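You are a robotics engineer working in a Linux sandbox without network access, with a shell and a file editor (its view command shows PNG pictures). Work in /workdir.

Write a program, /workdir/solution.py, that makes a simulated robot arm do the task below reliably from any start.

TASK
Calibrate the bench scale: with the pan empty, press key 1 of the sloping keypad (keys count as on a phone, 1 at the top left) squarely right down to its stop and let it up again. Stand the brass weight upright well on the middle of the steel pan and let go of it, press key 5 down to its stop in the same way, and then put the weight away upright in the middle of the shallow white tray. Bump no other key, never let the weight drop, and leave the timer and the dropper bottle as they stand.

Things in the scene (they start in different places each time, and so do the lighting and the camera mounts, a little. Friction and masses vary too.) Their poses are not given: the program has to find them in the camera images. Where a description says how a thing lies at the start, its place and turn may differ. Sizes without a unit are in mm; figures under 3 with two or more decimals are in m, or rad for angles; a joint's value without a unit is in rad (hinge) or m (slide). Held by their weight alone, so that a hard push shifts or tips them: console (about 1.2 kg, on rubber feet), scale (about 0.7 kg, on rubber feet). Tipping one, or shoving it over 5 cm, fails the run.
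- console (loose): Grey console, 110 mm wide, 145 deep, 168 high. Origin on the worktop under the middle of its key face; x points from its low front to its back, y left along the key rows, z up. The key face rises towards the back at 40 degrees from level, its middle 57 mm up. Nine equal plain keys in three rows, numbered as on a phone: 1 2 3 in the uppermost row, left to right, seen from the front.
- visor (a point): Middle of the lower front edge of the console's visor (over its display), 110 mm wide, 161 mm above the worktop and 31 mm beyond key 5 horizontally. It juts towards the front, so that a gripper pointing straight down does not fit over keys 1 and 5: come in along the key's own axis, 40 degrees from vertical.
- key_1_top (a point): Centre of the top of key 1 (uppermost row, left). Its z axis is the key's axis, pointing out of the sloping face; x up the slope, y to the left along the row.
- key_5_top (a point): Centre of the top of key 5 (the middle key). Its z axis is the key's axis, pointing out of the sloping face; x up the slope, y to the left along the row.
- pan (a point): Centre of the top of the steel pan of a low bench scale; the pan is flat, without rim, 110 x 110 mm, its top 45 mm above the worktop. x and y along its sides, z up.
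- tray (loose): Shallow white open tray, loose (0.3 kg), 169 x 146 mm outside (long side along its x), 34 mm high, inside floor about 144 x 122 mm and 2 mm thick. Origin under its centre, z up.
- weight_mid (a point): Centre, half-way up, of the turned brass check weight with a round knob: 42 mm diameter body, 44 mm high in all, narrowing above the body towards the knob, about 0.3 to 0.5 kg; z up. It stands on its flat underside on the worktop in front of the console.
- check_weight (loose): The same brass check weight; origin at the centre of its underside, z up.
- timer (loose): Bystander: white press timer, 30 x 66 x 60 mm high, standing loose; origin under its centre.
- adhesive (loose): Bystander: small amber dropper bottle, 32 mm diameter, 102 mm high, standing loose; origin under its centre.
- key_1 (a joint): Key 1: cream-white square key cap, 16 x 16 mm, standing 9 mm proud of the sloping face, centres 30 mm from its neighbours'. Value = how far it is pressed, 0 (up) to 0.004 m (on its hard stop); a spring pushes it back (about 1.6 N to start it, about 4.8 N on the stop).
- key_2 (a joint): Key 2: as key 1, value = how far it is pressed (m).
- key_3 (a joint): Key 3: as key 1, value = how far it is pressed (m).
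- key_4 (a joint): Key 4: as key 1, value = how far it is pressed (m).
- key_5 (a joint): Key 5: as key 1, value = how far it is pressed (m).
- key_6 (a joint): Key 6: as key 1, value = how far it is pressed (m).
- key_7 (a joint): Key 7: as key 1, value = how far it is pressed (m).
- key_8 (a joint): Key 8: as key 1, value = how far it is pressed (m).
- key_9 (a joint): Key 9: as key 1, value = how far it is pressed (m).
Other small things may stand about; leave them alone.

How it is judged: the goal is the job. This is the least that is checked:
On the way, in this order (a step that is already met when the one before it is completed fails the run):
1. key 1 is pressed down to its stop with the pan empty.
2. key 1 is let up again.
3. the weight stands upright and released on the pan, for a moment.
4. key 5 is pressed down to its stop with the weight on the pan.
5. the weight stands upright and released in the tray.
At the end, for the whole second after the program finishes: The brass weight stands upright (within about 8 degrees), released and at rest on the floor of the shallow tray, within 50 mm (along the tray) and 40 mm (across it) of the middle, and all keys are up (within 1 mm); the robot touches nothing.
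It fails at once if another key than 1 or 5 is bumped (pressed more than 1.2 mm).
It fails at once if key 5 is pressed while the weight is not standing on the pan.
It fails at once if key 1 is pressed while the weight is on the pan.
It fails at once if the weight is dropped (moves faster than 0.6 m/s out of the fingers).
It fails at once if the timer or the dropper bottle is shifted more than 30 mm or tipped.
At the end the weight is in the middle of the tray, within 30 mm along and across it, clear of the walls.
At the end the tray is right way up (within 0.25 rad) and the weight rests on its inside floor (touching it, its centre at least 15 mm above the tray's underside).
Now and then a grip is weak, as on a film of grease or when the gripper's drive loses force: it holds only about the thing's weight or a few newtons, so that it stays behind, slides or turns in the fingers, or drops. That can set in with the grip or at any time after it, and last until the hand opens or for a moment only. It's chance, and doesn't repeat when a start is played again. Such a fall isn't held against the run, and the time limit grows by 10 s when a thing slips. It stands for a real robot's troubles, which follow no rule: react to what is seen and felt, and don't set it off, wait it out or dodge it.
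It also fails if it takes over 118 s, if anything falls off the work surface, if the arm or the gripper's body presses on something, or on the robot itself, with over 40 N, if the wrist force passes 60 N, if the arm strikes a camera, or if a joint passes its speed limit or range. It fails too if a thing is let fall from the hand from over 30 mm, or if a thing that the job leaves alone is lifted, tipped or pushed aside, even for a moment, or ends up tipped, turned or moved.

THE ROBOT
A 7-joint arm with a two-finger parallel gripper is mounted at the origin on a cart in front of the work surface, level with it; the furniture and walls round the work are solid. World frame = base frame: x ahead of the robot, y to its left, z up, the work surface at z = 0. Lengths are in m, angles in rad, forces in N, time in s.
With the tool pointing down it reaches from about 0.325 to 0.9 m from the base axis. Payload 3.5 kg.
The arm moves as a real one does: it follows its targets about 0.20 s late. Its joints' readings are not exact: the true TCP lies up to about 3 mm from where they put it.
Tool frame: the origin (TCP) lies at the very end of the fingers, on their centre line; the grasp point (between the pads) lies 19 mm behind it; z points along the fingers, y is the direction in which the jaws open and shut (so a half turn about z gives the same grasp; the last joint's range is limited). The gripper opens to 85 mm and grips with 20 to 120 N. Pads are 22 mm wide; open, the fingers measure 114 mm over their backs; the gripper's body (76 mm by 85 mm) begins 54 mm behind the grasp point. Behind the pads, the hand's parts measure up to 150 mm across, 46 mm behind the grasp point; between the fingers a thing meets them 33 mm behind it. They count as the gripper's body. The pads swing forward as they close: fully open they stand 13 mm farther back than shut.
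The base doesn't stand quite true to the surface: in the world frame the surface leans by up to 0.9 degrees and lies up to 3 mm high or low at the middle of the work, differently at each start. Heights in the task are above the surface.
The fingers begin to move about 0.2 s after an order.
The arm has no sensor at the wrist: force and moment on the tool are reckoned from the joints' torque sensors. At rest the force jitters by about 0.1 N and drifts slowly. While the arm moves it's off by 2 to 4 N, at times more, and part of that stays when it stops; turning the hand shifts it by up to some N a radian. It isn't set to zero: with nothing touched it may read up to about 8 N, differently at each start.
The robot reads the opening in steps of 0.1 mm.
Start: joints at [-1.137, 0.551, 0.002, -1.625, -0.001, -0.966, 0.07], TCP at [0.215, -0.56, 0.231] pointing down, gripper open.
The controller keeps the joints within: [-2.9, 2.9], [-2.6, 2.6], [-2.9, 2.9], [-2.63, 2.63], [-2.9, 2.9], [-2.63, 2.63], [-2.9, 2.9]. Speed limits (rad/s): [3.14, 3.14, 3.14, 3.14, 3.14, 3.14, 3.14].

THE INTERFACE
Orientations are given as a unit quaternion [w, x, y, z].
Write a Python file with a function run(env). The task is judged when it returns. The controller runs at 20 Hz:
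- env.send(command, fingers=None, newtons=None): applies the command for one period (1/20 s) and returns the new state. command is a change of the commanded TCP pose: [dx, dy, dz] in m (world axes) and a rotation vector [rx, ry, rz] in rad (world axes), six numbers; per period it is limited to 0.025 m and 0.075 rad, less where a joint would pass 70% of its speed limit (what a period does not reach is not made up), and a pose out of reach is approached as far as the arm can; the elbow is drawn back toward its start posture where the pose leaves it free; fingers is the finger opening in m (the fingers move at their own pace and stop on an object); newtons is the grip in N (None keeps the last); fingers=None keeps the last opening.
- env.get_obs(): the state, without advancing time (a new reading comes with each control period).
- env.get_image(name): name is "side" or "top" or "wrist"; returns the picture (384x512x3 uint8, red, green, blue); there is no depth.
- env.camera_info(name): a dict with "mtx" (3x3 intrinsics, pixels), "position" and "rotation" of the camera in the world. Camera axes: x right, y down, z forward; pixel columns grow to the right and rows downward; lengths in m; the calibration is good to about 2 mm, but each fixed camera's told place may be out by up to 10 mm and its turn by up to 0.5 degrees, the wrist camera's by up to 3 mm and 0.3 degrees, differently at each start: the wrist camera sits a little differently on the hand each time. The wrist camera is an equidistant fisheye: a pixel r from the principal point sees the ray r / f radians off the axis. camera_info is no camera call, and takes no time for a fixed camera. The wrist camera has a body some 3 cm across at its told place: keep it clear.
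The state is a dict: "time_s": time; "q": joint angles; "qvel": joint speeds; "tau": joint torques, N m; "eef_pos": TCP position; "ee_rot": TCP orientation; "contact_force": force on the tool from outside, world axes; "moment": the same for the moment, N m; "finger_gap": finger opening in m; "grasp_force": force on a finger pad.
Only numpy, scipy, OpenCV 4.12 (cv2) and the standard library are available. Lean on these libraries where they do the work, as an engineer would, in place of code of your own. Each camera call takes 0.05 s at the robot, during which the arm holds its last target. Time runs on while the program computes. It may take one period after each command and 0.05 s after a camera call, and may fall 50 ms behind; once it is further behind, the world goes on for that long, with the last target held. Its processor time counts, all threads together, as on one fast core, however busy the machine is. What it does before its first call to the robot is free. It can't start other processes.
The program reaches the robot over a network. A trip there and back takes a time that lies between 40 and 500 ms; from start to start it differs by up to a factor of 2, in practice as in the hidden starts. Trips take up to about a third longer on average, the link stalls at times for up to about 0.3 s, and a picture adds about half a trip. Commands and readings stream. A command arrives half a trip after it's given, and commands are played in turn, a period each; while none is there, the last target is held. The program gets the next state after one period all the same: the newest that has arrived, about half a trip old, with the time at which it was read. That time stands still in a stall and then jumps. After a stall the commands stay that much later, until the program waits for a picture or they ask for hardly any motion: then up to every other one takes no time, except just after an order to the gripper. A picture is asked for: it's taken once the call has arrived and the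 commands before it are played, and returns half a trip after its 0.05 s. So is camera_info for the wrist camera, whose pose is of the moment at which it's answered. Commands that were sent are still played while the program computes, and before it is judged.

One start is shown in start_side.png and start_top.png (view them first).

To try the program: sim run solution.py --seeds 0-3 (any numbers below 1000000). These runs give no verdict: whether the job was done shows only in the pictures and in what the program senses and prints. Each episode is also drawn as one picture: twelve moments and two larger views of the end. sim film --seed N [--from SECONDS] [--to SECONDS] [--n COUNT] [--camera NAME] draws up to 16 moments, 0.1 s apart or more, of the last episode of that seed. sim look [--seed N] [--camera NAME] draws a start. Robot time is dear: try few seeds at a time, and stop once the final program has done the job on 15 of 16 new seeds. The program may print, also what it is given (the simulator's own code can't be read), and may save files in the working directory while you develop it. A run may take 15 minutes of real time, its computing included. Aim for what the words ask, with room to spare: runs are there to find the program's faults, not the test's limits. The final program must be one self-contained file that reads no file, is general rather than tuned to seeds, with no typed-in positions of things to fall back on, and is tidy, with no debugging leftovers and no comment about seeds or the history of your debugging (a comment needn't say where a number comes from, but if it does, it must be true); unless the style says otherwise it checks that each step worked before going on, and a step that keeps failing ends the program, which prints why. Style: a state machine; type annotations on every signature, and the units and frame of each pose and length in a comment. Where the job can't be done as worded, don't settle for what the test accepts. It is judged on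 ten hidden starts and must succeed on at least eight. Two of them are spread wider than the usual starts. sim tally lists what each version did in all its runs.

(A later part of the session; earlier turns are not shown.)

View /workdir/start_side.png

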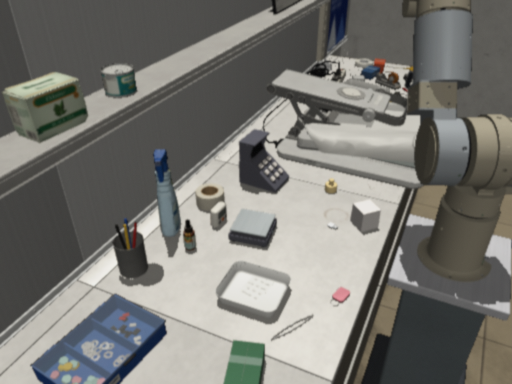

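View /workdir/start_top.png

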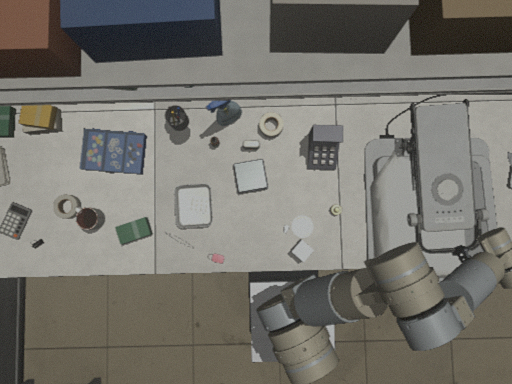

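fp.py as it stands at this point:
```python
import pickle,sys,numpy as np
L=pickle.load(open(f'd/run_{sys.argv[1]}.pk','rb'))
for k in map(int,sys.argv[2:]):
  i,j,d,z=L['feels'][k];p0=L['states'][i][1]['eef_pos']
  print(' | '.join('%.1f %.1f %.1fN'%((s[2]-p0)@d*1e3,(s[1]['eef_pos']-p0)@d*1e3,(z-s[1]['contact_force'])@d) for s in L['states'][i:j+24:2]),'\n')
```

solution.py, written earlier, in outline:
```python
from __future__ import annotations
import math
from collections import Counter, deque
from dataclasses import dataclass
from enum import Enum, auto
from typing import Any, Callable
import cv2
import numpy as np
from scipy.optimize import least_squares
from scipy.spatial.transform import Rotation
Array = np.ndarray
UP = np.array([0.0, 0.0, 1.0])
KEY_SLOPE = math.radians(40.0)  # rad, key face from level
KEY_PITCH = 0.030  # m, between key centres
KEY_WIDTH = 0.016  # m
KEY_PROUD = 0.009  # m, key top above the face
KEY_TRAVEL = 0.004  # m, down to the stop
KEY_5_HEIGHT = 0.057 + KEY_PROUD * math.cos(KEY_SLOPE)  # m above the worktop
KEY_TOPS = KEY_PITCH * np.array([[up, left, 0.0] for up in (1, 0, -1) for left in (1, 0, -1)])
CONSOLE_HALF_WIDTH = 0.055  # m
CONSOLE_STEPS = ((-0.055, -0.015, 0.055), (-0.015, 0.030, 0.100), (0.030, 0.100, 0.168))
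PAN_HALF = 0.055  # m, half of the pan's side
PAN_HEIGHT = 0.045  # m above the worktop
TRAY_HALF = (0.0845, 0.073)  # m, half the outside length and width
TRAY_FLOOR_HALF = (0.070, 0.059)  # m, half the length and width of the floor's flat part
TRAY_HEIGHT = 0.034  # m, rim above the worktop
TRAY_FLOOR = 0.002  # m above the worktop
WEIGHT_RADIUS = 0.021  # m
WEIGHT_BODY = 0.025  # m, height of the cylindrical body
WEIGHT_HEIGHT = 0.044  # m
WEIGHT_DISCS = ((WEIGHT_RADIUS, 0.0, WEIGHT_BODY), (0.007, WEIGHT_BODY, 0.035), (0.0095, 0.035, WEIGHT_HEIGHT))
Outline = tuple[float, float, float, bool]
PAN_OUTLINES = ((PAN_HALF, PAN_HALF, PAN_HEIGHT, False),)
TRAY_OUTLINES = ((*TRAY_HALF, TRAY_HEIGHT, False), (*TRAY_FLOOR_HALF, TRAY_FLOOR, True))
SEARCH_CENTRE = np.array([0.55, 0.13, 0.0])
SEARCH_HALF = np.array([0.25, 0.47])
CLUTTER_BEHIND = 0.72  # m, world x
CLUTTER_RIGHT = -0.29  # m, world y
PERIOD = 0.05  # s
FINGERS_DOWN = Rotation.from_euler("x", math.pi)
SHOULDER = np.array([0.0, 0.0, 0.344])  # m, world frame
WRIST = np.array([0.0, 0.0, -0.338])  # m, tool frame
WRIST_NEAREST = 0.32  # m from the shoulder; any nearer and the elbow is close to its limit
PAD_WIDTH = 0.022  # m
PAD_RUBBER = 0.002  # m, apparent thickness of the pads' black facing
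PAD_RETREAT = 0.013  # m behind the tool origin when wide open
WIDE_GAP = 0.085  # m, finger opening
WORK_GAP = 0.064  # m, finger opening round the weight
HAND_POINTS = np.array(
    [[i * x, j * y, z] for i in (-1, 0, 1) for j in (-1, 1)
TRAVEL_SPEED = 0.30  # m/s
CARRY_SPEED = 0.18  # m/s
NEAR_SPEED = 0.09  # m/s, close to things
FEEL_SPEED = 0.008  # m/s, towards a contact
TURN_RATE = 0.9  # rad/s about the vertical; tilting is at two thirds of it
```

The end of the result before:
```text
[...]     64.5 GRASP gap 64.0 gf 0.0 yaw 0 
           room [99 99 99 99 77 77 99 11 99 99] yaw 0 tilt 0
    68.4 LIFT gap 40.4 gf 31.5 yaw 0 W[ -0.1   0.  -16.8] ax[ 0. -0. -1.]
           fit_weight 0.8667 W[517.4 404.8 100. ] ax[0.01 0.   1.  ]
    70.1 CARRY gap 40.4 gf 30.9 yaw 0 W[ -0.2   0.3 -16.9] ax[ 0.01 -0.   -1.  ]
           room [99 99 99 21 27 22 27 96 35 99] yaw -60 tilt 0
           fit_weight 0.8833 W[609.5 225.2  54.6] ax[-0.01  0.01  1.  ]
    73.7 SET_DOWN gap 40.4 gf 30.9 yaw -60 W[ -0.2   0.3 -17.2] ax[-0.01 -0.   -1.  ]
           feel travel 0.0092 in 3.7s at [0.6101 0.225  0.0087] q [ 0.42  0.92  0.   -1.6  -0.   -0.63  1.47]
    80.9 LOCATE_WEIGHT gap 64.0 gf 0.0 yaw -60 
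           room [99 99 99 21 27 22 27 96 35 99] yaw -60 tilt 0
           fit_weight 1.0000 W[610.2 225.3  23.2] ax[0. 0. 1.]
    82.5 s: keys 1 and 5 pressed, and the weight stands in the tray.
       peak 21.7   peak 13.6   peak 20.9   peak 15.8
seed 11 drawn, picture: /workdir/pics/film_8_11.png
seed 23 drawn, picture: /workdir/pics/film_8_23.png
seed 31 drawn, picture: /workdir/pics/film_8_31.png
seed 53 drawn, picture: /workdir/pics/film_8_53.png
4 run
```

```bash
cd /workdir; python3 fp.py 308620 0 2; python3 fp.py 360857 0 2;  python3 fp.py 336661 0 2; cat > wv.py <<'E'
import pickle,sys,glob
from solution import *
def V(v): return View(v['im'],np.array([[v['f'],0,v['c'][0]],[0,v['f'],v['c'][1]]]),Pose(v['p'],Rotation.from_quat(v['r'])),v['fish'])
def load(t): return pickle.load(open(f'd/run_{t}.pk','rb'))
if __name__=='__main__':
  out=[]
  for a in sys.argv[1:]:
    t,i=a.split(':');L=load(t);v=V(L['views'][int(i)]);r=[c for c in L['calls'] if c[0]=='fit_weight' and c[1]==int(i)]
    o=r[0][2][0];c=o.mean(0).astype(int);x0,y0=max(c[0]-70,0),min(max(c[1]-70,0),244)
    im=cv2.resize(v.rgb[y0:y0+140,x0:x0+140,::-1].astype('u1'),None,fx=3,fy=3,interpolation=cv2.INTER_CUBIC)
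    for p in o:cv2.circle(im,tuple(((p-[x0,y0])*3+1).round().astype(int)),1,(0,0,255),-1)
    b=cv2.resize(np.clip(v.brassiness()[y0:y0+140,x0:x0+140]*300+60,0,255).astype('u1'),None,fx=3,fy=3)
    out.append(np.vstack([im,cv2.cvtColor(b,cv2.COLOR_GRAY2BGR)]))
  cv2.imwrite('t.png',np.hstack(out))
E
python3 wv.py 308620:4 308620:5 336661:11 380849:7
```

View /workdir/t.png

```bash
cd /workdir; sim film --seed 53 --from 27 --to 35 --n 6 --camera wrist; sim film --seed 31 --from 74 --to 80 --n 4 --camera side
```

```text
0.6 0.0 0.2N | 1.4 0.1 0.2N | 2.2 0.2 0.3N | 3.0 0.2 0.4N | 3.8 0.5 0.2N | 4.5 1.2 0.4N | 5.2 1.8 0.6N | 6.0 2.7 1.3N | 6.7 3.1 1.3N | 7.3 4.1 1.8N | 7.7 5.0 1.4N | 8.5 5.6 1.4N | 9.3 6.4 1.8N | 9.8 6.9 1.7N | 9.8 7.4 1.9N | 9.8 8.1 1.3N | 10.6 8.6 2.7N | 10.7 9.3 3.0N | 10.8 9.6 3.2N | 11.0 9.8 3.3N | 11.3 10.2 3.4N | 11.7 10.6 4.0N | 11.9 10.7 4.2N | 12.0 10.9 4.2N | 12.3 11.2 4.7N | 12.7 11.5 4.8N | 12.9 11.8 5.0N | 13.2 11.9 5.3N | 13.3 12.1 5.4N | 13.6 12.4 8.1N | 13.8 12.5 11.3N | 13.8 12.6 13.7N | 13.8 12.6 14.6N | 13.8 12.7 18.8N | 13.3 12.8 20.8N | 10.6 12.8 21.4N | 5.8 12.8 21.7N | 1.7 12.8 21.5N | 0.3 12.7 18.8N | 0.2 12.3 5.2N | 0.2 8.4 1.6N | 0.2 4.4 -0.3N | 0.2 1.8 -1.0N 

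0.6 0.0 0.3N | 1.4 0.1 0.0N | 2.2 0.1 0.1N | 3.0 0.2 0.2N | 3.8 0.2 0.3N | 4.0 0.3 0.3N | 4.3 0.8 0.3N | 4.8 1.4 0.3N | 5.6 2.4 0.7N | 6.4 3.0 0.4N | 7.2 3.7 0.3N | 7.7 4.1 0.1N | 8.2 4.7 0.6N | 8.8 5.3 0.5N | 9.4 6.1 0.6N | 10.2 6.9 0.7N | 10.7 7.4 0.5N | 10.7 7.8 0.6N | 10.7 8.4 0.7N | 10.7 9.1 0.6N | 10.7 9.7 2.4N | 11.4 10.3 3.1N | 11.7 10.5 3.1N | 11.8 10.6 3.2N | 11.9 10.7 3.5N | 12.2 11.1 3.7N | 12.7 11.5 4.1N | 12.9 11.7 4.3N | 13.1 11.8 4.4N | 13.3 12.1 4.3N | 13.5 12.5 4.6N | 13.9 12.7 4.8N | 14.1 12.9 4.8N | 14.3 13.1 4.8N | 14.6 13.4 7.4N | 14.7 13.5 10.6N | 14.7 13.5 13.6N | 14.7 13.6 15.5N | 14.7 13.7 19.1N | 14.2 13.7 20.3N | 11.5 13.7 20.8N | 6.5 13.7 20.9N | 2.1 13.7 20.8N | 0.4 13.5 12.3N | 0.2 12.3 3.3N | 0.2 7.7 -1.0N | 0.2 4.5 -1.3N | 0.2 2.3 -1.5N 

0.8 0.0 0.1N | 1.6 0.1 0.2N | 2.4 0.2 0.2N | 3.2 0.2 0.4N | 4.0 0.4 0.2N | 4.5 0.9 0.0N | 5.2 1.6 0.1N | 5.9 2.5 0.0N | 6.7 3.2 0.0N | 7.5 3.9 0.5N | 8.1 4.5 0.8N | 8.7 5.2 0.3N | 9.5 6.0 0.1N | 10.1 6.4 0.3N | 10.7 7.4 -0.5N | 10.9 8.0 -0.6N | 10.9 8.7 -0.7N | 10.9 9.4 1.0N | 11.1 9.9 1.3N | 11.6 10.3 1.6N | 11.9 10.5 2.0N | 12.0 10.6 1.9N | 12.1 10.7 2.1N | 12.2 10.9 2.0N | 12.7 11.4 3.1N | 13.0 11.7 3.4N | 13.2 11.8 3.5N | 13.3 11.9 3.5N | 13.5 12.1 3.8N | 13.7 12.4 4.2N | 14.1 12.8 4.4N | 14.3 13.0 4.7N | 14.5 13.1 4.6N | 14.6 13.2 6.9N | 14.7 13.4 11.1N | 14.7 13.4 14.0N | 14.7 13.5 16.3N | 14.7 13.5 18.2N | 14.3 13.5 18.2N | 11.5 13.6 20.9N | 6.5 13.6 21.0N | 2.2 13.6 21.1N | 0.5 13.6 20.5N | 0.4 13.3 10.2N | 0.4 10.7 1.2N | 0.4 6.3 -1.8N | 0.4 2.8 -1.4N 

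0.8 0.0 0.0N | 1.6 0.1 0.0N | 2.4 0.1 0.0N | 3.2 0.2 0.1N | 4.0 0.5 -0.0N | 4.8 1.1 -0.3N | 5.2 1.9 -0.5N | 6.0 2.6 -0.3N | 6.8 3.5 -0.5N | 7.6 4.1 -0.2N | 8.2 4.6 -0.3N | 8.9 5.3 0.0N | 9.6 6.2 -0.5N | 10.4 6.9 -0.4N | 10.9 7.6 -0.1N | 10.9 8.3 -0.0N | 10.9 8.9 1.6N | 10.9 9.7 2.5N | 11.4 10.2 3.1N | 11.8 10.5 3.4N | 12.0 10.6 3.5N | 12.0 10.6 3.7N | 12.2 10.9 4.0N | 12.5 11.4 4.3N | 12.8 11.5 4.3N | 13.1 11.7 4.7N | 13.2 11.9 4.9N | 13.4 12.1 5.0N | 13.7 12.4 5.3N | 14.0 12.7 5.4N | 14.2 12.8 7.5N | 14.3 12.9 9.8N | 14.3 12.9 13.1N | 14.3 13.0 16.5N | 14.3 13.1 19.3N | 13.8 13.1 20.7N | 11.1 13.1 21.2N | 6.2 13.1 21.4N | 2.0 13.1 20.9N | 0.5 13.0 15.0N | 0.4 12.3 4.7N | 0.4 8.0 -0.4N | 0.4 4.3 -0.6N | 0.4 2.0 -0.8N 

0.6 0.0 -0.0N | 1.4 0.1 0.2N | 2.2 0.2 0.1N | 3.0 0.3 -0.1N | 3.8 0.7 0.1N | 4.6 1.3 -0.0N | 5.4 2.2 0.2N | 6.2 3.0 0.6N | 7.0 3.7 0.9N | 7.8 4.5 0.7N | 8.4 5.3 1.3N | 9.2 6.1 0.8N | 10.0 7.0 0.6N | 10.7 7.6 0.3N | 10.7 8.5 0.7N | 10.7 9.1 0.7N | 10.8 10.0 0.3N | 11.5 10.4 0.4N | 11.7 10.6 0.6N | 11.8 10.6 0.4N | 12.0 10.9 0.5N | 12.4 11.3 0.4N | 12.7 11.6 0.4N | 12.9 11.7 1.5N | 13.0 11.9 2.3N | 13.3 12.2 2.3N | 13.7 12.5 2.3N | 14.0 12.8 2.3N | 14.1 13.0 2.7N | 14.3 13.2 2.7N | 14.6 13.5 3.0N | 14.9 13.8 3.4N | 15.1 14.0 3.4N | 15.3 14.3 3.8N | 15.6 14.5 4.2N | 15.9 14.7 4.7N | 16.2 15.0 5.1N | 16.4 15.3 5.5N | 16.7 15.5 6.0N | 16.9 15.8 6.3N | 17.1 15.9 10.4N | 17.1 16.0 13.0N | 17.1 16.0 15.6N | 17.1 16.1 19.1N | 16.6 16.1 20.0N | 13.8 16.1 20.5N | 8.3 16.2 20.8N | 3.0 16.2 20.7N | 0.6 16.0 14.5N | 0.2 14.0 3.9N | 0.2 9.8 -0.3N | 0.2 5.6 0.6N | 0.2 2.1 0.4N 

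0.3 0.0 -0.1N | 1.1 -0.1 -0.3N | 1.9 -0.1 -0.3N | 2.7 -0.1 -0.2N | 3.4 0.3 -0.4N | 3.9 0.8 -0.3N | 4.5 1.6 0.0N | 5.3 2.4 0.1N | 6.1 3.2 0.4N | 6.8 3.7 0.4N | 7.5 4.5 0.3N | 8.2 5.2 0.4N | 9.0 5.7 0.9N | 9.5 6.7 0.6N | 10.3 7.3 0.6N | 10.4 8.0 0.3N | 10.4 8.8 0.3N | 10.4 9.5 0.5N | 10.7 10.0 0.7N | 11.0 10.2 0.6N | 11.2 10.3 0.5N | 11.2 10.4 0.6N | 11.3 10.6 0.6N | 11.6 10.8 0.8N | 11.9 11.1 0.8N | 12.0 11.2 0.8N | 12.1 11.3 1.8N | 12.2 11.4 2.6N | 12.5 11.7 2.8N | 12.7 11.9 2.8N | 12.8 12.0 3.0N | 13.0 12.2 3.0N | 13.2 12.4 3.0N | 13.4 12.5 3.3N | 13.4 12.7 3.5N | 13.7 12.9 3.6N | 13.8 13.1 3.7N | 14.1 13.3 3.7N | 14.2 13.4 4.0N | 14.4 13.6 4.1N | 14.5 13.7 4.2N | 14.8 14.0 4.2N | 14.9 14.2 4.4N | 15.1 14.3 4.6N | 15.3 14.5 5.0N | 15.5 14.7 5.3N | 15.7 14.9 5.5N | 15.8 15.1 5.7N | 16.0 15.2 5.9N | 16.2 15.4 7.0N | 16.3 15.5 9.5N | 16.3 15.5 11.5N | 16.3 15.5 13.4N | 16.3 15.6 14.9N | 16.3 15.6 16.3N | 14.9 15.6 16.7N | 10.6 15.6 16.9N | 4.9 15.6 16.9N | 1.0 15.6 16.7N | -0.0 15.1 4.9N | -0.1 11.8 1.7N | -0.1 7.3 -0.7N | -0.1 2.7 0.0N
```

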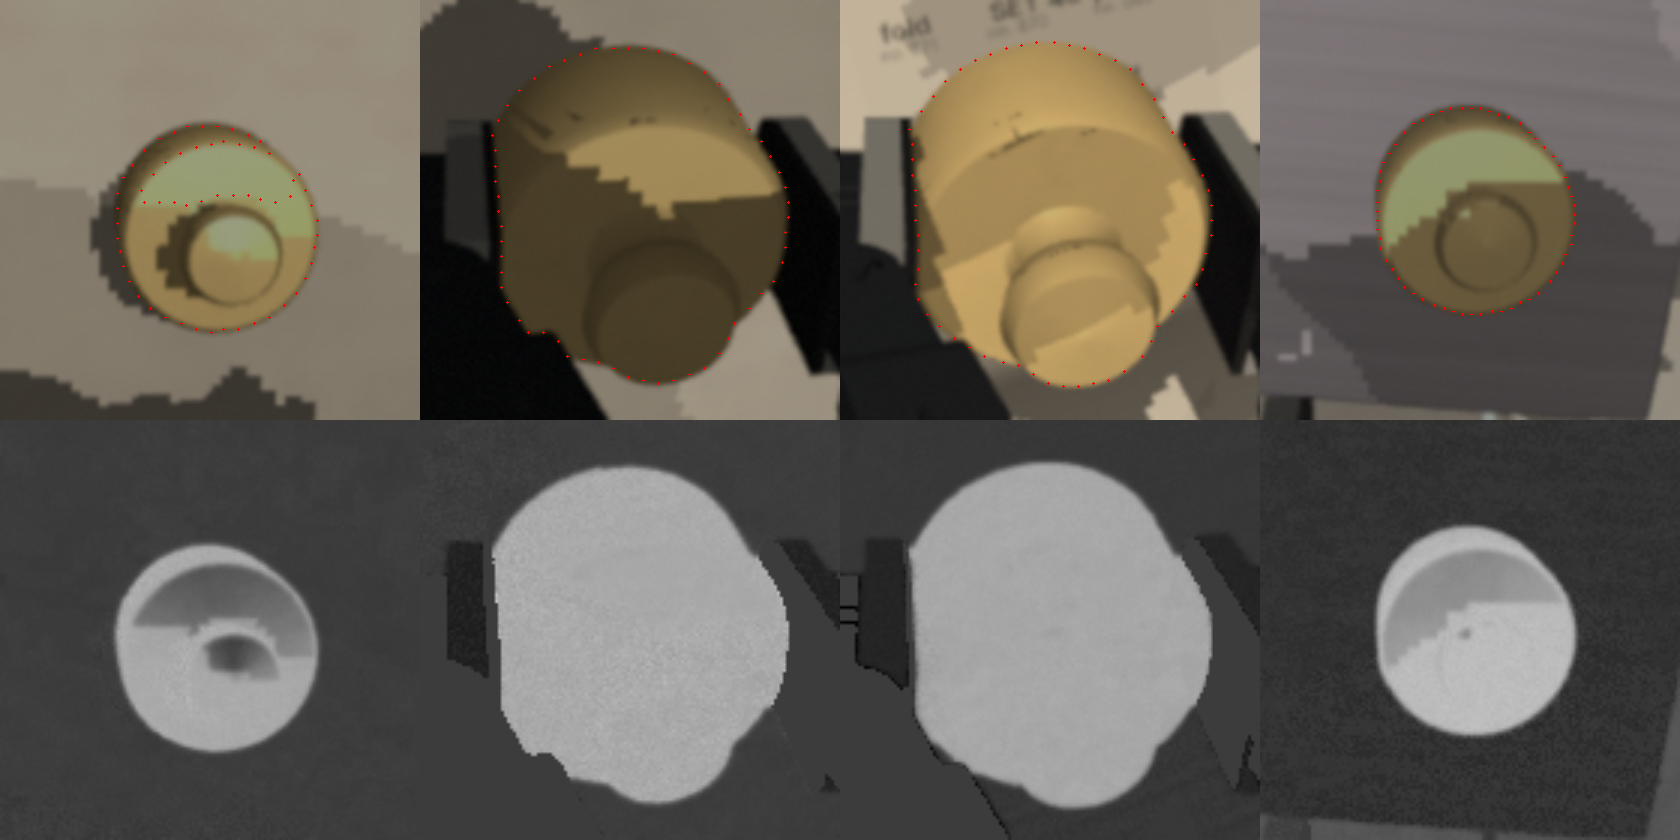

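```text
picture: /workdir/pics/part_0_53.png
picture: /workdir/pics/part_1_31.png
```

View /workdir/pics/part_0_53.png

View /workdir/pics/part_1_31.png

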